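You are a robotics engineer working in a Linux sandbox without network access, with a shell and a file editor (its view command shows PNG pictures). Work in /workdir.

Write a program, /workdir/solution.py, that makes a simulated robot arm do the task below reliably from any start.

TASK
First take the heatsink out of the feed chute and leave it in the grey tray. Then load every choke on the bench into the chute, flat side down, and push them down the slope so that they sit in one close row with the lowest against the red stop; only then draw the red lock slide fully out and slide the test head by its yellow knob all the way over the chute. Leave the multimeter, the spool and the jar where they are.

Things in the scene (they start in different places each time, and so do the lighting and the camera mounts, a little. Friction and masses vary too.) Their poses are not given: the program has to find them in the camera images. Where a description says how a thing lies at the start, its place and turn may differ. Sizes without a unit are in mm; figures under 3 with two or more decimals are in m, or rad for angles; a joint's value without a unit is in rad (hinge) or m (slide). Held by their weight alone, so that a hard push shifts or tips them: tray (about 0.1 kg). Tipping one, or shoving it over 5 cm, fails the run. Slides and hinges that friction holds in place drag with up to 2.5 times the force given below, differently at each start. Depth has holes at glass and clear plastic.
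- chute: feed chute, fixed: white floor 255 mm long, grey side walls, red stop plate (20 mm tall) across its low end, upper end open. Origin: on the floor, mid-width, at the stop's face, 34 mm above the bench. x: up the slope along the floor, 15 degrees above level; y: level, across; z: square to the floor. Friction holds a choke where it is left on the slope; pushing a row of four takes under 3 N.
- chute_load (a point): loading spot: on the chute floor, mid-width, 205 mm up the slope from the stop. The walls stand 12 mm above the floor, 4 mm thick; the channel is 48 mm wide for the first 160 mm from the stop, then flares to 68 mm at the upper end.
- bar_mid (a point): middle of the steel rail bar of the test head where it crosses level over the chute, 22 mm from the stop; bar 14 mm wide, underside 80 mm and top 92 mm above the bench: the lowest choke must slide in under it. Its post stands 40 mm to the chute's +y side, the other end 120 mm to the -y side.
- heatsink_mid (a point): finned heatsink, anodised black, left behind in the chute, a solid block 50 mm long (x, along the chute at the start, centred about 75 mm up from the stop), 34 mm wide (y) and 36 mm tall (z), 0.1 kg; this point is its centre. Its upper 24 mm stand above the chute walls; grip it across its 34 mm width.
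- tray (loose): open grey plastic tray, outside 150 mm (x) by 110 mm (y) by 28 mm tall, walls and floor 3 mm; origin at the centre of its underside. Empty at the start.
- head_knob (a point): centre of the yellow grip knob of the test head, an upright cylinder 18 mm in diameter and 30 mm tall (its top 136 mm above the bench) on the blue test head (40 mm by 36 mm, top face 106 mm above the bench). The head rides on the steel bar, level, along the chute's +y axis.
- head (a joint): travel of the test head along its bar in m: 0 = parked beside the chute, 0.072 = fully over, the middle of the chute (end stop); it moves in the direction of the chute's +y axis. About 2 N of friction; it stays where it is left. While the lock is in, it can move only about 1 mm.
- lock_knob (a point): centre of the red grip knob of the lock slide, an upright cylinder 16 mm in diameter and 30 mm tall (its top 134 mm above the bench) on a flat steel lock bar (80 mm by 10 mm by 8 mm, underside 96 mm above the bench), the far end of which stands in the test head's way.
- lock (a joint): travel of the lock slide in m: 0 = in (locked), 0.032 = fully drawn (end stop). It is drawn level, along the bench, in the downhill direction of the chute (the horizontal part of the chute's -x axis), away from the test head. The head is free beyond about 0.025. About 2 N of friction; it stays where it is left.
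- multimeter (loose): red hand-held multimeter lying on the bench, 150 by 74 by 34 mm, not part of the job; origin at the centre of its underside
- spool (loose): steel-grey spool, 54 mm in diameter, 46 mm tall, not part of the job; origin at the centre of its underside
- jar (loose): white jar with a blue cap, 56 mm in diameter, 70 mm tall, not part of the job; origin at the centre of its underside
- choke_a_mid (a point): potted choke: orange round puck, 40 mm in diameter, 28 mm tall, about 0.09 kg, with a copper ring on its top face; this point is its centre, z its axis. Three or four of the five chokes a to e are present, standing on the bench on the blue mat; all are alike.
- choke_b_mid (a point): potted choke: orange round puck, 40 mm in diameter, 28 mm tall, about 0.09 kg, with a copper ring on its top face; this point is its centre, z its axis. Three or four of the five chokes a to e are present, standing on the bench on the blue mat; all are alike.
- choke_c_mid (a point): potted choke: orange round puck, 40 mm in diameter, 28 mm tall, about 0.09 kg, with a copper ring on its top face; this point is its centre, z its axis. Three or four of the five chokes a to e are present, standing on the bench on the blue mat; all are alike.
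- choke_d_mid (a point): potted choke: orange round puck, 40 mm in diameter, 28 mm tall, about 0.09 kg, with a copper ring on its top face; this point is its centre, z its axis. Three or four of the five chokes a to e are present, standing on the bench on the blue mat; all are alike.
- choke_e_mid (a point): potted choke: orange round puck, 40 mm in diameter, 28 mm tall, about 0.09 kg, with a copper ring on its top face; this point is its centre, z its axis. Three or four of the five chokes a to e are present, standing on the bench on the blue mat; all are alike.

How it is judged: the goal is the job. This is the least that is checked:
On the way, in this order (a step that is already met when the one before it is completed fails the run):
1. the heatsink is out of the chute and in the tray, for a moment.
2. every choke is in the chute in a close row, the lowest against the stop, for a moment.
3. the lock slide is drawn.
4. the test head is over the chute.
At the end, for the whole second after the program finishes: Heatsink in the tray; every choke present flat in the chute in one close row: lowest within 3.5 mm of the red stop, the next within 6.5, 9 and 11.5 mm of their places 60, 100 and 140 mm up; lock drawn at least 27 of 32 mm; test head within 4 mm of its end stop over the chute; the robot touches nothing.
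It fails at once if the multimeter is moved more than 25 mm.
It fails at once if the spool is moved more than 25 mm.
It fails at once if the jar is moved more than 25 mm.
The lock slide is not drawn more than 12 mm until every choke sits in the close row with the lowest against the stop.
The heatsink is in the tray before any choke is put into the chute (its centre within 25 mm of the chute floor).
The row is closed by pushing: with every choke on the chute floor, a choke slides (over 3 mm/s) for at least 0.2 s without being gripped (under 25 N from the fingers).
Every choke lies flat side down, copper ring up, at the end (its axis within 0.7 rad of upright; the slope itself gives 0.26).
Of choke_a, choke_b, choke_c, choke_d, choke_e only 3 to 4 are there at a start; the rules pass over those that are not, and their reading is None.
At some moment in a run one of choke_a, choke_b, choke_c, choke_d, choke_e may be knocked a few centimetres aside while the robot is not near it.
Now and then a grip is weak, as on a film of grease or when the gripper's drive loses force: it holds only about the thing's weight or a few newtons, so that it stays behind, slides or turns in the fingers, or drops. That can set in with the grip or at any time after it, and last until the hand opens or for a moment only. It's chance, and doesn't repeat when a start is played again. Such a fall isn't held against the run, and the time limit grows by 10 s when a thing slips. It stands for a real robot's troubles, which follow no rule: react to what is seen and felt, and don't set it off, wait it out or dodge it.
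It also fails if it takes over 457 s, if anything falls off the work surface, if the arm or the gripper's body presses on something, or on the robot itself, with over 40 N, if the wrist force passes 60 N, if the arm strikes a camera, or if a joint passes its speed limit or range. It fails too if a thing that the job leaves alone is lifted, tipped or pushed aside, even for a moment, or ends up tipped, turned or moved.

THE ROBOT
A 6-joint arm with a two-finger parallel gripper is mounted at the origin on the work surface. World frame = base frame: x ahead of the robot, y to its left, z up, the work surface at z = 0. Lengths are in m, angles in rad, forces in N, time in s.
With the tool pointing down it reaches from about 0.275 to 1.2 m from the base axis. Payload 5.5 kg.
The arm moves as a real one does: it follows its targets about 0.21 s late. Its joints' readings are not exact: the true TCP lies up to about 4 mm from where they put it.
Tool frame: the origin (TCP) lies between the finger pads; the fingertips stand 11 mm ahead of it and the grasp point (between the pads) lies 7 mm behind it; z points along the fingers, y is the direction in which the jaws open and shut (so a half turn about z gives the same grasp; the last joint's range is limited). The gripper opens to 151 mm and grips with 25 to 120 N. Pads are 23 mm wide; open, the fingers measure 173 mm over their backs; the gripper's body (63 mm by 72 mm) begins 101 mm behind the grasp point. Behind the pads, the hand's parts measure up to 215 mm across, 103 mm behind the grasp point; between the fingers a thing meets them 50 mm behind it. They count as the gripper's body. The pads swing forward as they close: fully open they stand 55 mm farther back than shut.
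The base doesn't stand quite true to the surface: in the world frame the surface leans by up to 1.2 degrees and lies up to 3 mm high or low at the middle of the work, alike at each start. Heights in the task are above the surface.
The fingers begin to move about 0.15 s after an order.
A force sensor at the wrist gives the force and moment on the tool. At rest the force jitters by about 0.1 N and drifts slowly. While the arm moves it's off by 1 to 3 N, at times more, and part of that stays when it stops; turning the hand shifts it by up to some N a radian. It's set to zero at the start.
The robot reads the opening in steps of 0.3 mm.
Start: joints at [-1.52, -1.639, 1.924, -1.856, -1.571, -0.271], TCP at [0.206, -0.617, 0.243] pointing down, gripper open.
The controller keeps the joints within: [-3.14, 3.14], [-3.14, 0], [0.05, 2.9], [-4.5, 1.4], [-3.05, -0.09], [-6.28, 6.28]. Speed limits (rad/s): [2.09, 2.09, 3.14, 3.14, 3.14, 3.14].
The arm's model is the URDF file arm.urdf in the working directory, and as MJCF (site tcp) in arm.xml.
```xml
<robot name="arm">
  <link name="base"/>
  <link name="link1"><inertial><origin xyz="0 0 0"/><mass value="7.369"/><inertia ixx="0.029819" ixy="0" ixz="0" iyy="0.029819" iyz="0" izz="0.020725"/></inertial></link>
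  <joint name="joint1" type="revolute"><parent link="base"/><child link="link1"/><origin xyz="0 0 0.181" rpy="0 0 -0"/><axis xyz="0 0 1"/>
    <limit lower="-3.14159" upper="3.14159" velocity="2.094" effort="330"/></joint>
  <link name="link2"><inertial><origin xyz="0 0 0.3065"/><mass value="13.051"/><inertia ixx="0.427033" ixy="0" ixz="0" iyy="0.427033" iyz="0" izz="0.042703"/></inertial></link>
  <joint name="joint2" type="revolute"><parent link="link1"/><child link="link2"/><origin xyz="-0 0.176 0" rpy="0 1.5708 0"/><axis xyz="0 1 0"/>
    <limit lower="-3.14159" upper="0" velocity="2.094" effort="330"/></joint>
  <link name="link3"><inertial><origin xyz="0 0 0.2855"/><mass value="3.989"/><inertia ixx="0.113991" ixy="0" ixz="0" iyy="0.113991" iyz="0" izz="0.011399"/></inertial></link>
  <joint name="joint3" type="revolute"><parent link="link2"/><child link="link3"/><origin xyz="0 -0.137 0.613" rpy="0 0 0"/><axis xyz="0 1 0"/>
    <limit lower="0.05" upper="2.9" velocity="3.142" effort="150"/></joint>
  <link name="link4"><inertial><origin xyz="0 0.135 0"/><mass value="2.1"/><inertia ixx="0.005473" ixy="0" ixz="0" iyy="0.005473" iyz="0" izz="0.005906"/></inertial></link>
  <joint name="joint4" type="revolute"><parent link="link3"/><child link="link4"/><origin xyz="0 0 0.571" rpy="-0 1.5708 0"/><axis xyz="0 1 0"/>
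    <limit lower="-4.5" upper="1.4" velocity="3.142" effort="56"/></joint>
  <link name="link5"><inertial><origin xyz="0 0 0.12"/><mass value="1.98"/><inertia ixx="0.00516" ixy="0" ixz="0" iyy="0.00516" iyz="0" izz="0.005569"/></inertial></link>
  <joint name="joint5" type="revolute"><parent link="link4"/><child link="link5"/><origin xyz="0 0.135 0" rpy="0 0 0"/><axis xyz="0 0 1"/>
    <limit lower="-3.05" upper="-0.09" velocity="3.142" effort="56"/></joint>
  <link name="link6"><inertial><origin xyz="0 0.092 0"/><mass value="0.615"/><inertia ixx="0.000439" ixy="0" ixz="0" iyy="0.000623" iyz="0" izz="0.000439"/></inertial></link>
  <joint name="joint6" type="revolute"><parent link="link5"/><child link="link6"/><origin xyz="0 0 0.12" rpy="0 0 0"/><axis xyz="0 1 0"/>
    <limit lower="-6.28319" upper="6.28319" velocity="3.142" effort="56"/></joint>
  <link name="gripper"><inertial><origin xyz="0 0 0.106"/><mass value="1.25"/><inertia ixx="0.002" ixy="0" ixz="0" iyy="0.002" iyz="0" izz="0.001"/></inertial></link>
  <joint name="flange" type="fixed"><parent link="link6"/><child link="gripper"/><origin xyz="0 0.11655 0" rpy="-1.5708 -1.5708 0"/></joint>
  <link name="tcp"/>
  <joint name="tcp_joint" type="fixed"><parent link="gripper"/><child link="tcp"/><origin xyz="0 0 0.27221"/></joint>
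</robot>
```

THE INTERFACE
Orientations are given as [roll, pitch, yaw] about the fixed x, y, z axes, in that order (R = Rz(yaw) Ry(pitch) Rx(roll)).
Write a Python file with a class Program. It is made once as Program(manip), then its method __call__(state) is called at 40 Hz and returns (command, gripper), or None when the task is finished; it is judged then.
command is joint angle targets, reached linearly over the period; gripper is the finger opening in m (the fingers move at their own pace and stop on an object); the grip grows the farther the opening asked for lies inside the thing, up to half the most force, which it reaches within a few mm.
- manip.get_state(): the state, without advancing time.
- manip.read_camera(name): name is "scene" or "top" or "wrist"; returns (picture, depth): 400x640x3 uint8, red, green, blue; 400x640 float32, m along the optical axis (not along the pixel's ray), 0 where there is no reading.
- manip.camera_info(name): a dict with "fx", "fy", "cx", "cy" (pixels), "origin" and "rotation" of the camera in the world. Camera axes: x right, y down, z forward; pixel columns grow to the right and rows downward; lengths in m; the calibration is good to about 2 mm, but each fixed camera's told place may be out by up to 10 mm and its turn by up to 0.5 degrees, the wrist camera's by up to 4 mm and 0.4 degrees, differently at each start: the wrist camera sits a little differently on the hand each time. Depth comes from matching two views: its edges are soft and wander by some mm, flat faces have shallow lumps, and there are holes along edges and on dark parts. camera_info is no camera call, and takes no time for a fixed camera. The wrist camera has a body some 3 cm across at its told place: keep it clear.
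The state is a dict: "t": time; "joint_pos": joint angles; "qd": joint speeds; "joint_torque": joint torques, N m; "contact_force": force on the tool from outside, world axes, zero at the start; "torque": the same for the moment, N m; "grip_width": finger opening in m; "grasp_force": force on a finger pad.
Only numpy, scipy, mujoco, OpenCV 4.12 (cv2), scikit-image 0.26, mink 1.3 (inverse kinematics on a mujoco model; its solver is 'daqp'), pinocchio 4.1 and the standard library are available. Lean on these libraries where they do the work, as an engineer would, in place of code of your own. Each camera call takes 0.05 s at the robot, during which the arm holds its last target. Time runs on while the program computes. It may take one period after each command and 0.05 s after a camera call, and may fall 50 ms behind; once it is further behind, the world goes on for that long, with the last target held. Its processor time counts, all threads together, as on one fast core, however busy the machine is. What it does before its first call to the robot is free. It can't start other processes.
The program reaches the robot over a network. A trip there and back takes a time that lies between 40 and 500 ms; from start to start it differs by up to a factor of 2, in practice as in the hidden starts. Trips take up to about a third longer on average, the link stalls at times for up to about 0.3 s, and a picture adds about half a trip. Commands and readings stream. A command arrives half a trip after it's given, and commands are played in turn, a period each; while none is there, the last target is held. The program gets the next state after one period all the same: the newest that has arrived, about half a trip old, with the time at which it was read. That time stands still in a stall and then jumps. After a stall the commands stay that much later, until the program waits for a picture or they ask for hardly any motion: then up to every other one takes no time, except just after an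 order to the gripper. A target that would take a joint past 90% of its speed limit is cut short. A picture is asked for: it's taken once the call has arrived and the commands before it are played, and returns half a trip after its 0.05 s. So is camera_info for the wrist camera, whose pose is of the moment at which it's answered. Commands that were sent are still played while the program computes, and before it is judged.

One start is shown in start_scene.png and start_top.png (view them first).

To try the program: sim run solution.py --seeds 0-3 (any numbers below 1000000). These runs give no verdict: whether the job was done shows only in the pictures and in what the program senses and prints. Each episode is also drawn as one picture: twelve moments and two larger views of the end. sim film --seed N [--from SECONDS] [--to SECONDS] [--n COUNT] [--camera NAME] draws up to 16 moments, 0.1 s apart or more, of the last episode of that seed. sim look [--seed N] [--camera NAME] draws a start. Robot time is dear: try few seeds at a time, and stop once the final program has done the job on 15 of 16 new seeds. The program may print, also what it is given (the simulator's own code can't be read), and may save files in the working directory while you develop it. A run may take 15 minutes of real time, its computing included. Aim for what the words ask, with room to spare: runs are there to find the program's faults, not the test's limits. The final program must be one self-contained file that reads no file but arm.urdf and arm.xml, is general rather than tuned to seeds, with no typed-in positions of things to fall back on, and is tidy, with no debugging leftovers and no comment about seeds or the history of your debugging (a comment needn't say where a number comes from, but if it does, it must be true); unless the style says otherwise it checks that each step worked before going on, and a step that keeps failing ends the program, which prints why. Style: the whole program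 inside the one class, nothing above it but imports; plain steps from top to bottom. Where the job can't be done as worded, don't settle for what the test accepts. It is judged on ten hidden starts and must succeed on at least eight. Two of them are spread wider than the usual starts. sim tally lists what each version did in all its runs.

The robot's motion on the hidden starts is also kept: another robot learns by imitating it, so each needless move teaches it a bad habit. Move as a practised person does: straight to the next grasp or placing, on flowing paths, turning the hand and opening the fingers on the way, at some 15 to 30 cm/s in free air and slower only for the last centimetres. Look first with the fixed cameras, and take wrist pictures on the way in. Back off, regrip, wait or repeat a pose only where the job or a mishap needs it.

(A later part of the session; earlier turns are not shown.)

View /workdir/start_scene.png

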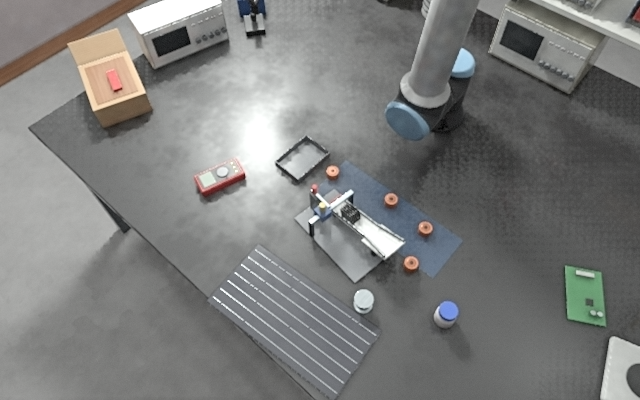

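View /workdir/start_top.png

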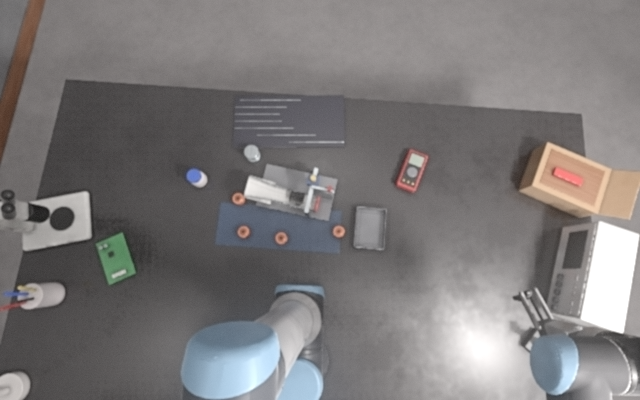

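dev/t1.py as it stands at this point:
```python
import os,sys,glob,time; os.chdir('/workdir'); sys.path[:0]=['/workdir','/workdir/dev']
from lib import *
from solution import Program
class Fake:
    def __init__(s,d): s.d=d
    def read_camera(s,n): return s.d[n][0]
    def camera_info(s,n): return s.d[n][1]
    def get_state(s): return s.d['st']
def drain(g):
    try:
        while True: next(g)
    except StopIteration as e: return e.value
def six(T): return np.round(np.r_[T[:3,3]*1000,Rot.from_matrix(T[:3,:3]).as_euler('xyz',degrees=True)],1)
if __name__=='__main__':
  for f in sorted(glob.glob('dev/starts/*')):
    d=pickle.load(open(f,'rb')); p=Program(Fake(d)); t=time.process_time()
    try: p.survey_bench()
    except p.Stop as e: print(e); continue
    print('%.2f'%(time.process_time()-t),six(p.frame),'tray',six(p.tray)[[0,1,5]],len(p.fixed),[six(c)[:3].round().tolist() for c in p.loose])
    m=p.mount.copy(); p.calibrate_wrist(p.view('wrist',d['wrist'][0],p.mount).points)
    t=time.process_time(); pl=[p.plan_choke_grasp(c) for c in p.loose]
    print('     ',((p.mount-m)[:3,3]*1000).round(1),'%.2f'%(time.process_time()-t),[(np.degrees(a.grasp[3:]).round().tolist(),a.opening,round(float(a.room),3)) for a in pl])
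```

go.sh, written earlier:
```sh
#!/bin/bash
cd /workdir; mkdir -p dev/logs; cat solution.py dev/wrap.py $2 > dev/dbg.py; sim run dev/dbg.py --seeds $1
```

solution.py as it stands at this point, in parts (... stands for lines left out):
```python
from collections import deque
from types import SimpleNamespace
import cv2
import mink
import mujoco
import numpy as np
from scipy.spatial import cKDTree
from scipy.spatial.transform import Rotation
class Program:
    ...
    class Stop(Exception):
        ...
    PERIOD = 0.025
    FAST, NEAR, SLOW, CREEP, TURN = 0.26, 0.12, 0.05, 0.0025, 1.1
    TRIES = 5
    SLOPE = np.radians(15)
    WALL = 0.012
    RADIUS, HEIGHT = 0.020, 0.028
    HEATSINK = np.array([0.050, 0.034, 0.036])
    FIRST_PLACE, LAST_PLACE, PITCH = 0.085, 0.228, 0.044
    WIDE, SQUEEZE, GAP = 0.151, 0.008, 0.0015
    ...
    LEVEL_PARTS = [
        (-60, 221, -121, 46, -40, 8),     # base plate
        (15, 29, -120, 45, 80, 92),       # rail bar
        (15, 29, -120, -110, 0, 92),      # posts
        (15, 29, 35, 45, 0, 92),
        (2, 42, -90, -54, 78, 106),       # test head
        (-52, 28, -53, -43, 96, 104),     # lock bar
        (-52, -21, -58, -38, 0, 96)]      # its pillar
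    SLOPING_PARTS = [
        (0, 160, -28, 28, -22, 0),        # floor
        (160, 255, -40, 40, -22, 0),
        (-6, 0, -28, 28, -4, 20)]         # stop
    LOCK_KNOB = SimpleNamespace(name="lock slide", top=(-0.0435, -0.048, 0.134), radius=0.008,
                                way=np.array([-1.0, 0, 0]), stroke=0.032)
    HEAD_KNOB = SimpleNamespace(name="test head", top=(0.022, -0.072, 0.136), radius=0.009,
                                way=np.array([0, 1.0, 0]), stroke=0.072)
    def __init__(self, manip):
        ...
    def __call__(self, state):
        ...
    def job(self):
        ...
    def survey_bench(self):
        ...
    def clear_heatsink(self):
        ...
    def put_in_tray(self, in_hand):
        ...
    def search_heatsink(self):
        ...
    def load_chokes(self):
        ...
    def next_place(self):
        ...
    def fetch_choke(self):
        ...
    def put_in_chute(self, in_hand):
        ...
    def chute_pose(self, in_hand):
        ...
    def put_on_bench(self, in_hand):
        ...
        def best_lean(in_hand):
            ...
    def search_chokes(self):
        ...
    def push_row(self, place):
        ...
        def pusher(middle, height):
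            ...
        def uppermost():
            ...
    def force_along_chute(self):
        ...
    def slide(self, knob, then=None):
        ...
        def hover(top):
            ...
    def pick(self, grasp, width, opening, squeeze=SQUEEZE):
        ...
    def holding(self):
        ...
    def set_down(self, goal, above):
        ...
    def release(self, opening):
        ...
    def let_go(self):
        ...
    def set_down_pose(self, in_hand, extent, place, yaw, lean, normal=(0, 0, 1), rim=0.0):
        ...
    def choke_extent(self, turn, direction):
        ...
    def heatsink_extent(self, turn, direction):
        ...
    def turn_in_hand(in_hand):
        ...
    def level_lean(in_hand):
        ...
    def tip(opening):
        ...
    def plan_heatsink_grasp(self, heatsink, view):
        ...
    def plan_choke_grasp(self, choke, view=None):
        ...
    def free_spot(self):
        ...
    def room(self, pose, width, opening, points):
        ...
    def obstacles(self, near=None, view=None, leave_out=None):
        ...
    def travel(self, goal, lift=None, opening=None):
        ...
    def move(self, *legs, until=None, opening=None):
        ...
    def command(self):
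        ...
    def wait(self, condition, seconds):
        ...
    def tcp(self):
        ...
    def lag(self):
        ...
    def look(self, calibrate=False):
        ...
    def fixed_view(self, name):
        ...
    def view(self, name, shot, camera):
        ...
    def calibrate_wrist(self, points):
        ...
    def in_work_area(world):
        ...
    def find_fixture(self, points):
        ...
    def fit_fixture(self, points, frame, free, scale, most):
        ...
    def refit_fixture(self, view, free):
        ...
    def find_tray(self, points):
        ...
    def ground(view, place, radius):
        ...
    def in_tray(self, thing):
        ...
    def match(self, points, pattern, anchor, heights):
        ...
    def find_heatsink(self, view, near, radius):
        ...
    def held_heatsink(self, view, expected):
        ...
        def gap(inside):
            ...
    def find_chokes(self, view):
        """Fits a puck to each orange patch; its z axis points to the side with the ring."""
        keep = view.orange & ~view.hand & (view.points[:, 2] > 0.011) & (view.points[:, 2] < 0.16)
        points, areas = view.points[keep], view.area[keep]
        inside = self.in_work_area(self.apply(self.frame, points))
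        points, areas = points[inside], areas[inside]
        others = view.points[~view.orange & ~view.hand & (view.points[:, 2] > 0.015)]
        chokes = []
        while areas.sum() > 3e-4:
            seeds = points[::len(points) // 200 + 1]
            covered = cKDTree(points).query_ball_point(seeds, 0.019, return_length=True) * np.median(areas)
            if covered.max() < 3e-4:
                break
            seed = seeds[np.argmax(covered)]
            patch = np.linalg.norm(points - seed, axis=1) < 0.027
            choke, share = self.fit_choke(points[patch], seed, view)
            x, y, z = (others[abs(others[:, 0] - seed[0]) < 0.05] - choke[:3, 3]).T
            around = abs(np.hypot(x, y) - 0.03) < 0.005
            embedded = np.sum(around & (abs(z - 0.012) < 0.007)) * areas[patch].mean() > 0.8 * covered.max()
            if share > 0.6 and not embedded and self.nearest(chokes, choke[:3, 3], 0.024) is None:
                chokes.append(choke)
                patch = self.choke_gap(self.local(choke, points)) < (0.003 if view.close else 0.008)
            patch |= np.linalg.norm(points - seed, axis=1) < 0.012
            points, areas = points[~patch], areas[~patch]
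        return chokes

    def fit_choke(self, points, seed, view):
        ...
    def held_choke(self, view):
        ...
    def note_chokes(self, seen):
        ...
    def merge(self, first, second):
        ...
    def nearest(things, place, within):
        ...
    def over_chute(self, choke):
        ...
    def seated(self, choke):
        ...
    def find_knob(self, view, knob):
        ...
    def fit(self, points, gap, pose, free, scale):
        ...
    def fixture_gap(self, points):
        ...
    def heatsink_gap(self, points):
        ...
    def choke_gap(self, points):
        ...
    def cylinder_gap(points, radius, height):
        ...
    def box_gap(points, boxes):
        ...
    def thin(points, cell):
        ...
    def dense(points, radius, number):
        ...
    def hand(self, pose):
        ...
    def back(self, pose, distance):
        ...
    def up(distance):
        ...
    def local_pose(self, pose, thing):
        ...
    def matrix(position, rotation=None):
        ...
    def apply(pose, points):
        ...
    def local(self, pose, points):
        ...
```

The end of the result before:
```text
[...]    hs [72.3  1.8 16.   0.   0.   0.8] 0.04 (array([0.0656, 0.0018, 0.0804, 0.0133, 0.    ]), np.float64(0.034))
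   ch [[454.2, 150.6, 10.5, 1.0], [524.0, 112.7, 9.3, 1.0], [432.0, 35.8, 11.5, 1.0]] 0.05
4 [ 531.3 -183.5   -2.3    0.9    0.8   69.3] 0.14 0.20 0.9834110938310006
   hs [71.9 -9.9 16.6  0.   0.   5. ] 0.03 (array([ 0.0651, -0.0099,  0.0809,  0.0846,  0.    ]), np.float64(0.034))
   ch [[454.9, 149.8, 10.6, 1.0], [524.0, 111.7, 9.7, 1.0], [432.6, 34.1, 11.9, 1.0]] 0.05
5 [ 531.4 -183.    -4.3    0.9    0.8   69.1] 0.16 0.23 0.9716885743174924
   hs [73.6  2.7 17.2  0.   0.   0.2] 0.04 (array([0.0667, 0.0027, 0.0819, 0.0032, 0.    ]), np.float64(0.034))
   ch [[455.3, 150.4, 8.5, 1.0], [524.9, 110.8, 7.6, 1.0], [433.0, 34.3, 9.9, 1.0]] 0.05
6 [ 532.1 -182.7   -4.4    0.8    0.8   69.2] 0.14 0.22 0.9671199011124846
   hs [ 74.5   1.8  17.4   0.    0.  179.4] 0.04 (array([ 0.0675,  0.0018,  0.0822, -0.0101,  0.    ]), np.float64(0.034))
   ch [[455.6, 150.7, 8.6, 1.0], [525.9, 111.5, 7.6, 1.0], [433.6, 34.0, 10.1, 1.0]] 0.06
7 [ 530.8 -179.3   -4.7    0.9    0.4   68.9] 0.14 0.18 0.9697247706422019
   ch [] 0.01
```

```bash
cd /workdir; cat > /tmp/e1.py <<'E'
exec(open('/tmp/e.py').read())
rep('''            if share > 0.6 and not embedded and self.nearest(chokes, choke[:3, 3], 0.024) is None:
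''','''            glimpsed = choke[2, 2] < 0.9 and areas[patch].sum() < 8e-4
            if share > 0.6 and not (embedded or glimpsed) and self.nearest(chokes, choke[:3, 3], 0.024) is None:
''')
save()
E
python /tmp/e1.py; dev/go.sh 0; cat $(ls -t dev/logs/*.txt | head -1)
```

```text
seed 0: ran (106.71 s, 1.08 s of it while the program computed)
  peaks (forces smoothed over 0.04 s; joint_speed as a share of its limit): {'wrist_N': 39.63, 'joint_speed': 0.32}
  printed:
    The lock slide stopped short; taking it again.
    Done: heatsink in the tray, 3 chokes in a row, test head over.
    /workdir/dev/logs/2235340
seed 0 drawn, picture: /workdir/pics/film_15_0.png
1 run
1.3 chokes [[284.9, 194.9, 13.6, 0.0, 0.0, 1.0], [167.1, 171.9, 14.5, 0.0, 0.0, 1.0], [272.7, 117.0, 15.4, 0.0, 0.0, 1.0]]
1.3 chokes [[275.4, 108.9, 15.9, 0.0, 0.0, 1.0], [289.5, 184.5, 15.2, 0.0, 0.0, 1.0], [172.3, 165.4, 13.8, 0.0, 0.0, 1.0]]
5.5 refit [3.7, -9.7, -3.5, -0.5, 0.2, 0.1]
5.5 hs [68.2, 3.2, 69.0, -0.2, -15.0, 0.8]
7.8 pick [0.068 0.003 0.081 0.013 0.   ] (np.float64(0.034), np.float64(0.056)) True 0.0329 29.0
10.8 heldhs [0.0, -0.0, 12.2, 179.8, 15.0, 179.9] [1.8, 0.0, 11.7, 179.8, 15.6, 179.9]
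12.7 set_down [-0.156  0.101  0.032  0.013 -0.272] True
15.7 chokes [[168.2, 169.0, 14.3, 0.01, 0.02, 1.0], [284.1, 189.1, 14.3, 0.0, -0.01, 1.0]]
17.8 pick [0.168 0.169 0.023 0.    0.   ] (0.04, 0.06) True 0.0367 56.9
20.3 refit [-0.0, -0.0, 0.0, 0.0, 0.0, 0.0]
20.3 chokes [[67.8, -0.4, 131.0, -0.27, -0.01, 0.96], [285.3, 189.9, 14.9, 0.0, 0.0, 1.0]]
20.3 held [-0.2, -0.5, 9.7, 0.01, -0.01, -1.0]
22.5 set_down [0.075 0.    0.08  0.    0.256] True
25.4 chokes [[271.8, 109.3, 14.6, 0.01, 0.01, 1.0], [283.1, 187.9, 14.5, -0.0, 0.0, 1.0]]
27.6 pick [0.283 0.188 0.023 0.    0.   ] (0.04, 0.06) True 0.0373 45.9
30.5 refit [0.0, 0.1, 0.0, 0.0, 0.0, 0.0]
30.5 chokes [[110.5, -0.4, 120.9, -0.26, -0.0, 0.97], ['S', 83.4, 0.1, 14.2, -0.0, -0.01, 1.0]]
30.5 held [-0.1, -0.3, 9.6, -0.0, -0.0, -1.0]
32.4 set_down [0.116 0.    0.091 0.    0.263] True
34.9 chokes [[272.1, 109.8, 14.4, -0.0, 0.01, 1.0]]
37.0 pick [0.272 0.11  0.023 0.    0.   ] (0.04, 0.06) True 0.0382 29.0
39.6 refit [0.0, -0.0, 0.0, 0.0, 0.0, 0.0]
39.6 chokes [[151.4, -0.5, 131.9, -0.25, 0.01, 0.97], ['S', 85.5, -0.6, 14.2, 0.01, -0.02, 1.0], ['S', 126.0, 0.1, 14.3, 0.0, 0.0, 1.0]]
39.6 held [-0.0, -0.5, 9.6, -0.01, 0.01, -1.0]
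41.5 set_down [0.158 0.    0.102 0.    0.27 ] True
41.5 push None
43.6 refit [-0.0, -0.4, 0.1, 0.0, 0.0, 0.0]
43.6 chokes [['S', 81.7, 0.1, 14.3, -0.01, -0.0, 1.0], ['S', 126.4, 0.1, 14.3, 0.02, -0.0, 1.0], ['S', 169.0, -5.0, 14.3, 0.0, -0.01, 1.0]]
49.6 chokes [['S', 19.6, 4.0, 14.1, -0.03, 0.01, 1.0], ['S', 61.2, 3.6, 14.2, 0.02, 0.01, 1.0], ['S', 112.0, -3.4, 14.2, -0.01, 0.0, 1.0]]
49.6 pushed False
49.6 push None
51.6 refit [-0.0, 0.5, -0.0, 0.0, 0.0, 0.0]
51.6 chokes [['S', 61.3, 2.7, 14.2, -0.01, -0.0, 1.0], ['S', 19.4, 3.6, 14.3, -0.05, 0.01, 1.0], ['S', 111.9, -3.7, 14.1, 0.0, 0.0, 1.0]]
56.8 chokes [['S', 20.3, 2.9, 14.4, -0.04, -0.0, 1.0], ['S', 62.9, 1.4, 14.3, -0.0, -0.01, 1.0], ['S', 114.9, -4.2, 14.2, -0.01, 0.01, 1.0]]
56.8 pushed False
56.8 push None
58.8 refit [0.0, -0.0, -0.0, 0.0, 0.0, 0.0]
58.8 chokes [['S', 61.1, 1.5, 14.2, 0.0, -0.01, 1.0], ['S', 16.3, 3.9, 14.3, -0.04, -0.0, 1.0], ['S', 114.9, -4.1, 14.1, 0.0, 0.0, 1.0]]
63.8 chokes [['S', 20.0, 4.4, 14.2, -0.03, 0.01, 1.0], ['S', 65.5, 3.3, 14.2, 0.01, -0.0, 1.0], ['S', 104.3, 1.8, 14.2, -0.0, 0.01, 1.0]]
63.8 pushed False
63.8 push None
65.9 refit [-0.0, 0.0, -0.0, 0.0, 0.0, 0.0]
65.9 chokes [['S', 64.1, 3.5, 14.2, -0.01, -0.01, 1.0], ['S', 20.9, 3.9, 14.1, -0.0, -0.0, 1.0], ['S', 104.4, 2.1, 14.1, -0.0, -0.02, 1.0]]
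70.2 chokes [['S', 20.0, 4.1, 14.4, -0.05, 0.0, 1.0], ['S', 61.6, -4.7, 14.3, 0.02, -0.0, 1.0], ['S', 114.9, -3.8, 14.3, -0.01, -0.01, 1.0]]
70.2 pushed False
70.2 push None
72.2 refit [0.0, 0.0, -0.0, 0.0, 0.0, 0.0]
72.2 chokes [['S', 60.7, -3.7, 14.1, 0.01, -0.0, 1.0], ['S', 16.1, 4.1, 14.3, -0.07, -0.01, 1.0], ['S', 115.1, -3.8, 14.2, 0.01, -0.0, 1.0]]
77.5 chokes [['S', 61.8, -2.7, 14.1, -0.0, -0.01, 1.0], ['S', 20.2, 4.6, 14.2, -0.05, -0.0, 1.0], ['S', 110.5, -4.5, 14.3, -0.01, -0.0, 1.0]]
77.5 pushed False
77.5 push None
79.8 refit [-0.0, 0.0, 0.0, 0.0, 0.0, 0.0]
79.8 chokes [['S', 61.1, -2.9, 14.1, -0.01, 0.01, 1.0], ['S', 19.7, 4.2, 14.3, -0.04, 0.0, 1.0], ['S', 110.3, -4.7, 14.2, -0.0, -0.02, 1.0]]
84.9 chokes [['S', 20.4, 4.0, 14.4, -0.03, 0.0, 1.0], ['S', 64.9, -3.9, 14.2, 0.02, 0.01, 1.0], ['S', 101.3, -3.2, 14.3, 0.01, -0.0, 1.0]]
84.9 pushed True
87.2 lock slide [-42.6 -47.9 133.7]
89.0 pick [-0.043 -0.048  0.124  0.     0.   ] (0.016, 0.036000000000000004) True 0.0145 19.1
93.1 lock slide [-70.2 -47.9 134. ]
95.2 pick [-0.07  -0.048  0.125  0.     0.   ] (0.016, 0.036000000000000004) True 0.0145 19.0
99.2 lock slide [-72.7 -48.1 133.8]
99.2 test head [ 23.  -71.7 136.1]
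101.0 pick [ 0.023 -0.072  0.127  0.     0.   ] (0.018, 0.038) True 0.0158 26.4
105.1 test head [ 22.6  -0.3 136. ]
```

View /workdir/pics/film_15_0.png

```bash
cd /workdir/dev; cat > lg.py <<'E'
from t1 import *
def load(n=None):
    return pickle.load(open('dev/logs/%s.pkl'%n if n else sorted(glob.glob('dev/logs/*.pkl'),key=os.path.getmtime)[-1],'rb'))
def trace(d,a,b,step=4,chute=False):
    F=d['shots'][-1]['frame']; p=Program(None); F=F@p.chute if chute else F
    for st,r,pose in [l for l in d['log'] if a<=l[0]['t']<=b][::step]:
        print('%.2f'%st['t'],'cmd',(p.local(F,fk(r[0])[0])*1000).round(1),'act',(p.local(F,fk(st['joint_pos'])[0])*1000).round(1),'F',(st['contact_force']@F[:3,:3]).round(1),'g %.1f %.1f %.0f'%(r[1]*1000,st['grip_width']*1000,st['grasp_force']))
def sheet(d,idx,cols=3):
    ims=[d['shots'][i]['shot'][0][...,::-1].copy() for i in idx]
    for im,i in zip(ims,idx): cv2.putText(im,'%d t=%.1f'%(i,d['shots'][i]['t']),(5,20),0,.6,(0,255,255),2)
    while len(ims)%cols: ims.append(ims[0]*0)
    cv2.imwrite('dev/o.png',np.vstack([np.hstack(ims[i:i+cols]) for i in range(0,len(ims),cols)]))
E
python -c "
from lg import *
d=load(); trace(d,44,49.6,4,True); print(); trace(d,88,92,4); sheet(d,[2,3,4,5,7,9,10,11,-4,-3,-2,-1])"
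```

View /workdir/dev/o.png

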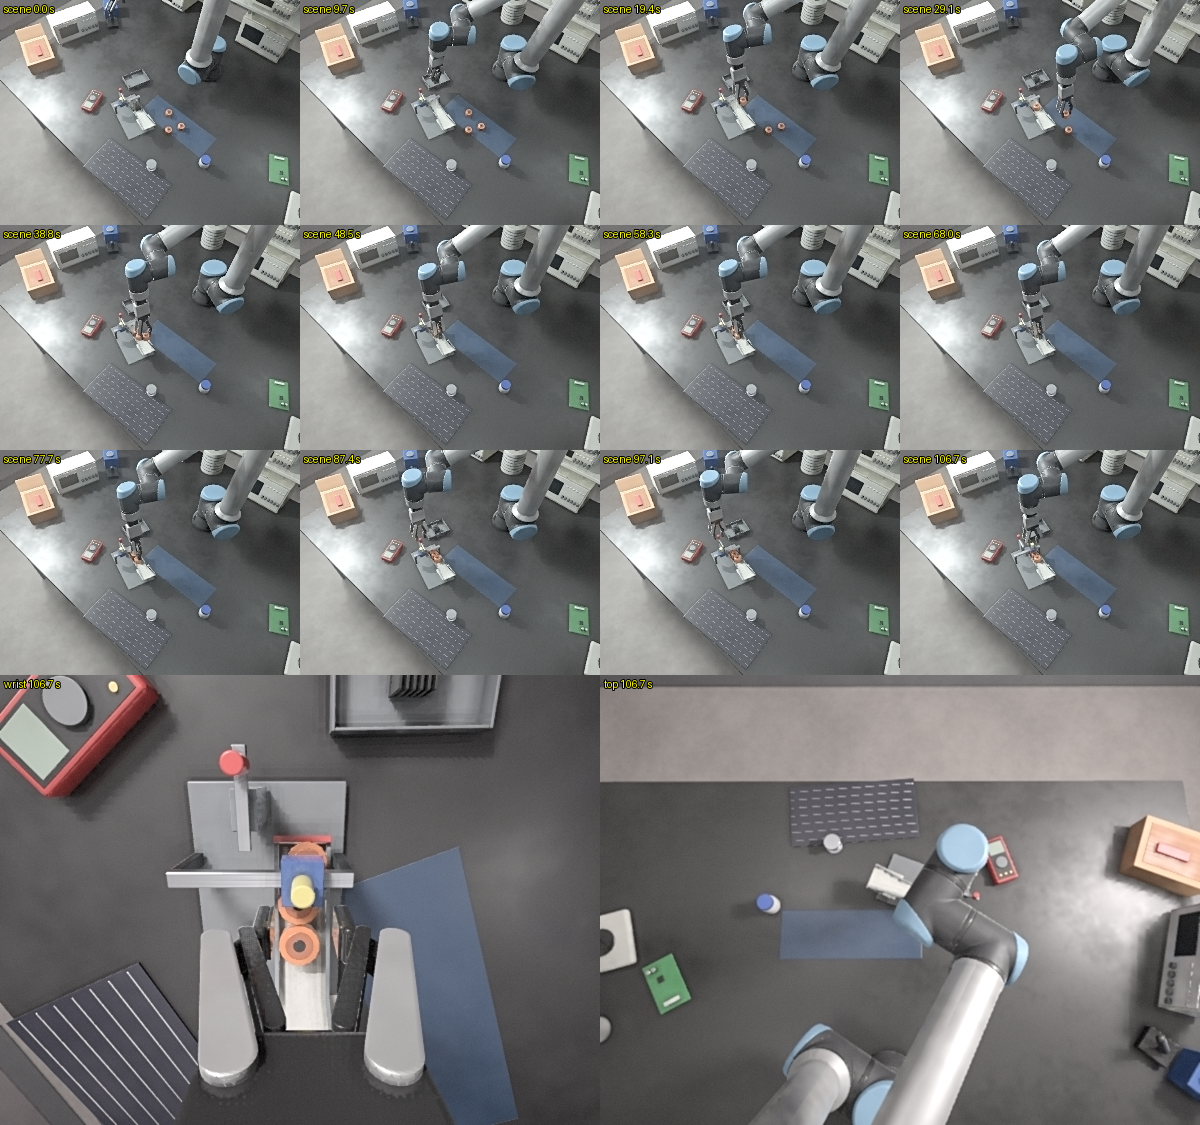

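```text
44.00 cmd [207.2  -0.5  27.2] act [209.5  -0.2  47. ] F [ 0.1 -1.8  0.8] g 0.0 0.0 0
44.10 cmd [205.4  -0.5  20.4] act [209.5  -0.1  47. ] F [ 0.  -1.8  0.8] g 0.0 0.0 0
44.19 cmd [203.1  -0.5  18.2] act [209.5  -0.2  46.9] F [ 0.2 -1.9  0.7] g 0.0 0.0 0
44.30 cmd [200.4  -0.5  18.1] act [209.5  -0.2  46.7] F [ 0.  -1.7  0.9] g 0.0 0.0 0
44.40 cmd [196.3  -0.5  18.1] act [209.4  -0.3  45.4] F [-0.1 -1.6  1.3] g 0.0 0.0 0
44.50 cmd [190.5  -0.6  18.1] act [208.9  -0.5  41.1] F [ 0.3 -2.1  1.4] g 0.0 0.0 0
44.60 cmd [183.6  -0.6  18.1] act [208.   -0.6  33.8] F [-0.  -2.5  1.4] g 0.0 0.0 0
44.69 cmd [176.6  -0.6  18.1] act [206.7  -0.5  27. ] F [ 0.  -2.   0.3] g 0.0 0.0 0
44.80 cmd [169.6  -0.6  18.1] act [204.7  -0.4  21.7] F [ 0.1 -1.9  0.3] g 0.0 0.0 0
44.90 cmd [162.6  -0.6  18.1] act [202.3  -0.4  19.5] F [ 0.7 -2.   0.8] g 0.0 -0.0 0
44.98 cmd [155.6  -0.6  18.1] act [199.7  -0.5  18.7] F [ 2.  -2.2  0.8] g 0.0 0.0 0
45.10 cmd [148.7  -0.6  18.1] act [194.6  -0.5  18.3] F [5.1 1.  4.4] g 0.0 -0.0 3
45.20 cmd [143.   -0.5  18.1] act [188.7  -0.6  18.2] F [ 1.3 -2.1  2.1] g 0.0 -0.0 1
45.30 cmd [139.4  -0.5  18.1] act [182.1  -0.7  18.2] F [ 1.8 -1.4  1.6] g 0.0 0.0 1
45.35 cmd [137.4  -0.5  18.1] act [178.7  -0.7  18.2] F [ 1.5 -2.1  2. ] g 0.0 0.0 1
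45.50 cmd [135.9  -0.5  18.1] act [168.4  -0.7  18.2] F [ 1. -2.  2.] g 0.0 0.0 1
45.59 cmd [134.8  -0.5  18.1] act [162.   -0.7  18.2] F [ 1.3 -2.   1.6] g 0.0 0.0 1
45.70 cmd [134.3  -0.5  18.1] act [154.5  -0.7  18.1] F [ 1.4 -1.7  1.9] g 0.0 0.0 1
45.80 cmd [134.   -0.5  18.1] act [148.2  -0.7  18.1] F [ 1.  -2.2  2. ] g 0.0 0.0 1
45.90 cmd [133.8  -0.5  18.1] act [143.4  -0.7  18.1] F [ 0.9 -2.2  1.6] g 0.0 0.0 1
46.00 cmd [133.5  -0.5  18.1] act [140.   -0.6  18.1] F [ 1.1 -2.   1.4] g 0.0 0.0 1
46.10 cmd [133.3  -0.5  18.1] act [137.7  -0.6  18.1] F [ 1.1 -1.8  1.6] g 0.0 0.0 1
46.19 cmd [133.   -0.5  18.1] act [136.3  -0.6  18.1] F [ 1.8 -1.2  1.9] g 0.0 -0.0 1
46.30 cmd [132.8  -0.5  18.1] act [135.2  -0.5  18.1] F [ 2.7 -0.8  2.1] g 0.0 -0.0 1
46.40 cmd [132.5  -0.5  18.1] act [134.6  -0.5  18.1] F [ 3.3 -0.4  2.5] g 0.0 -0.0 2
46.49 cmd [132.3  -0.5  18.1] act [134.2  -0.5  18.1] F [ 3.6 -0.1  2.5] g 0.0 -0.0 2
46.60 cmd [132.   -0.5  18.1] act [133.8  -0.5  18.1] F [ 3.6 -0.2  3. ] g 0.0 -0.0 2
46.70 cmd [131.8  -0.5  18.1] act [133.5  -0.5  18.1] F [3.9 0.1 3. ] g 0.0 -0.0 2
46.80 cmd [131.5  -0.5  18.1] act [133.3  -0.5  18.1] F [4.1 0.1 3.2] g 0.0 -0.0 2
46.90 cmd [131.3  -0.5  18.1] act [133.   -0.5  18.1] F [4.3 0.1 3.2] g 0.0 -0.0 2
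47.00 cmd [131.   -0.5  18.1] act [132.8  -0.4  18. ] F [4.5 0.4 3.3] g 0.0 -0.0 2
47.10 cmd [130.8  -0.5  18.1] act [132.6  -0.5  18.1] F [4.7 0.5 3.5] g 0.0 -0.0 2
47.20 cmd [130.5  -0.5  18.1] act [132.3  -0.4  18. ] F [4.7 0.6 3.4] g 0.0 -0.0 2
47.29 cmd [130.3  -0.5  18.1] act [132.1  -0.4  18. ] F [4.8 0.7 3.6] g 0.0 -0.0 2
47.40 cmd [130.   -0.5  18.1] act [131.9  -0.4  18. ] F [5.  0.8 3.8] g 0.0 -0.0 2
47.50 cmd [129.8  -0.5  18.1] act [131.6  -0.4  18. ] F [5.  0.9 3.7] g 0.0 -0.0 2
47.60 cmd [129.5  -0.5  18.1] act [131.3  -0.4  18. ] F [5.1 0.9 3.7] g 0.0 -0.0 2
47.70 cmd [129.3  -0.5  18.1] act [131.1  -0.4  18. ] F [6.1 1.1 4.2] g 0.0 -0.0 3
47.80 cmd [129.   -0.5  18.1] act [131.   -0.4  18. ] F [7.7 1.3 4.4] g 0.0 -0.0 4
47.89 cmd [129.4  -0.5  18.1] act [130.9  -0.4  18. ] F [9.4 1.1 4.7] g 0.0 -0.0 5
48.00 cmd [130.8  -0.5  19.7] act [130.8  -0.4  18.1] F [11.1  1.3  4.9] g 0.0 -0.0 5
48.10 cmd [132.2  -0.6  25.7] act [130.7  -0.4  18.1] F [12.8  1.3  5.1] g 0.0 -0.0 6
48.19 cmd [132.6  -0.6  36. ] act [130.6  -0.5  18.1] F [14.3  1.4  5.4] g 0.0 -0.0 7
48.30 cmd [132.6  -0.6  46.1] act [130.5  -0.5  18.1] F [15.9  1.7  5.9] g 0.0 -0.0 8
48.39 cmd [132.6  -0.5  51.7] act [130.6  -0.4  18.1] F [14.6  1.2  4.4] g 0.0 -0.0 7
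48.50 cmd [132.6  -0.5  53. ] act [130.9  -0.2  18.8] F [ 6.3 -1.9 -1.4] g 0.0 -0.0 3
48.60 cmd [132.6  -0.5  53.1] act [131.4  -0.3  22.4] F [ 1.6 -2.3 -0.7] g 0.0 0.0 1
48.70 cmd [132.6  -0.5  53.1] act [132.1  -0.4  29.5] F [ 2.  -2.5 -0.5] g 0.0 0.0 1
48.80 cmd [132.6  -0.5  53.1] act [132.6  -0.7  38.2] F [ 2.7 -1.9  0. ] g 0.0 0.0 1
48.90 cmd [132.6  -0.5  53.1] act [132.7  -0.8  45.5] F [ 2.1 -2.3  1. ] g 0.0 0.0 1
49.00 cmd [132.6  -0.5  53.1] act [132.6  -0.8  49.9] F [-0.3 -2.4  1.7] g 0.0 0.0 0

88.00 cmd [-42.6 -47.9 124.5] act [-36.8 -48.2 155.5] F [-0.6 -1.7  1.3] g 36.0 36.0 0
88.09 cmd [-42.6 -47.9 124.3] act [-39.3 -48.2 149.4] F [-0.5 -2.   0.3] g 36.0 36.0 0
88.20 cmd [-42.6 -47.9 124.3] act [-41.3 -48.  141.2] F [-0.3 -2.4 -0.4] g 36.0 36.0 0
88.30 cmd [-42.6 -47.9 124.3] act [-42.1 -47.9 134.7] F [-0.3 -2.3 -0.2] g 36.0 36.0 0
88.39 cmd [-42.6 -47.9 124.3] act [-42.4 -47.8 130.2] F [-0.4 -1.8 -0. ] g 13.0 36.0 0
88.50 cmd [-42.6 -47.9 124.3] act [-42.5 -47.8 126.8] F [ 0.1 -1.7  0.1] g 13.0 36.0 0
88.60 cmd [-42.6 -47.9 124.3] act [-42.6 -47.8 125.3] F [-0.2 -1.9  0.1] g 13.0 36.0 0
88.70 cmd [-42.6 -47.9 124.3] act [-42.6 -47.8 124.7] F [-0.  -1.8  0.1] g 13.0 36.0 0
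88.80 cmd [-42.6 -47.9 124.3] act [-42.6 -47.8 124.5] F [-0.3 -1.8  0.1] g 13.0 36.0 0
88.90 cmd [-42.6 -47.9 124.3] act [-42.6 -47.9 124.4] F [-0.2 -1.8  0.1] g 13.0 29.7 0
89.00 cmd [-42.6 -47.9 124.3] act [-42.6 -47.8 124.4] F [ 0.7  2.4 12.4] g 13.0 14.5 19
89.10 cmd [-43.1 -47.9 124.3] act [-42.6 -47.9 124.6] F [0.7 2.2 6.9] g 13.0 13.9 27
89.18 cmd [-45.9 -47.9 124.3] act [-42.6 -47.9 124.6] F [0.8 2.2 6.8] g 13.0 13.9 27
89.30 cmd [-51.4 -47.9 124.3] act [-42.6 -47.9 124.6] F [0.6 2.2 6.9] g 13.0 13.9 27
89.40 cmd [-58.3 -47.9 124.3] act [-42.6 -47.9 124.6] F [0.8 2.1 6.9] g 13.0 13.9 27
89.50 cmd [-65.  -47.9 124.3] act [-42.6 -47.9 124.6] F [1.1 2.2 6.9] g 13.0 13.9 27
89.60 cmd [-70.1 -47.9 124.3] act [-42.8 -47.9 124.6] F [4.4 2.2 7.9] g 13.0 13.9 27
89.70 cmd [-72.8 -47.9 124.3] act [-44.3 -47.9 124.6] F [4.7 2.  7.5] g 13.0 13.9 27
89.80 cmd [-74.  -47.9 124.3] act [-47.9 -47.9 124.6] F [4.5 2.1 7.7] g 13.0 13.9 27
89.90 cmd [-74.5 -47.9 124.3] act [-53.3 -47.9 124.6] F [4.1 2.3 8.1] g 13.0 13.9 27
90.00 cmd [-74.6 -47.9 124.3] act [-59.5 -47.9 124.5] F [4.4 2.8 8.1] g 13.0 13.9 27
90.10 cmd [-74.6 -47.9 124.3] act [-65.1 -47.9 124.5] F [3.7 2.6 7.9] g 13.0 13.9 27
90.20 cmd [-74.6 -47.9 124.3] act [-69.3 -47.9 124.5] F [3.6 2.6 7.6] g 13.0 13.9 27
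90.30 cmd [-74.6 -47.9 124.3] act [-71.5 -47.8 124.5] F [14.1  2.9 10.8] g 13.0 13.9 27
90.40 cmd [-74.6 -47.9 124.3] act [-71.8 -47.8 124.4] F [23.   3.3 14.1] g 36.0 13.9 27
90.50 cmd [-74.6 -47.9 124.3] act [-72.  -47.8 124.4] F [26.5  3.3 15.1] g 36.0 13.9 27
90.60 cmd [-74.6 -47.9 124.3] act [-72.1 -47.8 124.4] F [27.8  3.4 15.5] g 36.0 13.9 28
90.70 cmd [-74.6 -47.9 124.3] act [-72.1 -47.8 124.4] F [28.4  3.4 15.5] g 36.0 13.9 28
90.80 cmd [-74.6 -47.9 124.3] act [-72.1 -47.8 124.4] F [28.6  3.5 15.5] g 36.0 13.9 28
90.90 cmd [-74.6 -47.9 124.4] act [-73.4 -47.7 124.3] F [-0.9 -1.6 -0.1] g 36.0 20.2 0
90.99 cmd [-74.6 -47.9 126. ] act [-74.5 -47.9 124.4] F [-0.2 -2.   0.2] g 36.0 34.4 0
91.10 cmd [-74.6 -47.9 132. ] act [-74.6 -47.9 124.3] F [-0.  -1.8  0.1] g 36.0 36.0 0
91.20 cmd [-73.9 -48.2 143.6] act [-74.6 -47.9 124.3] F [-0.1 -1.8  0.2] g 36.0 36.0 0
91.30 cmd [-67.7 -49.6 157. ] act [-74.6 -47.9 124.3] F [-0.1 -1.8  0.1] g 36.0 36.0 0
91.39 cmd [-51.3 -53.5 166.5] act [-74.6 -47.9 124.4] F [-0.  -1.9  0.1] g 40.0 36.0 0
91.50 cmd [-27.5 -58.9 170.1] act [-74.5 -47.8 125.3] F [-0.1 -1.9 -0.3] g 40.0 36.0 0
91.60 cmd [ -2.6 -64.5 170.7] act [-74.5 -47.7 128.8] F [-0.5 -2.  -1. ] g 40.0 36.0 0
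91.70 cmd [ 18.3 -69.1 169.1] act [-74.  -47.9 136.5] F [-1.2 -1.5 -0.4] g 40.0 36.0 0
91.80 cmd [ 29.4 -71.4 166.5] act [-70.5 -49.  147.3] F [-2.6 -2.2  0.9] g 40.0 36.0 0
91.90 cmd [ 31.9 -72.  165.3] act [-60.4 -51.7 157.8] F [-1.5 -2.2  0.5] g 40.0 39.8 0
92.00 cmd [ 32.  -72.  165.2] act [-43.1 -56.  164.9] F [-1.  -1.8  0.4] g 40.0 40.1 0
```

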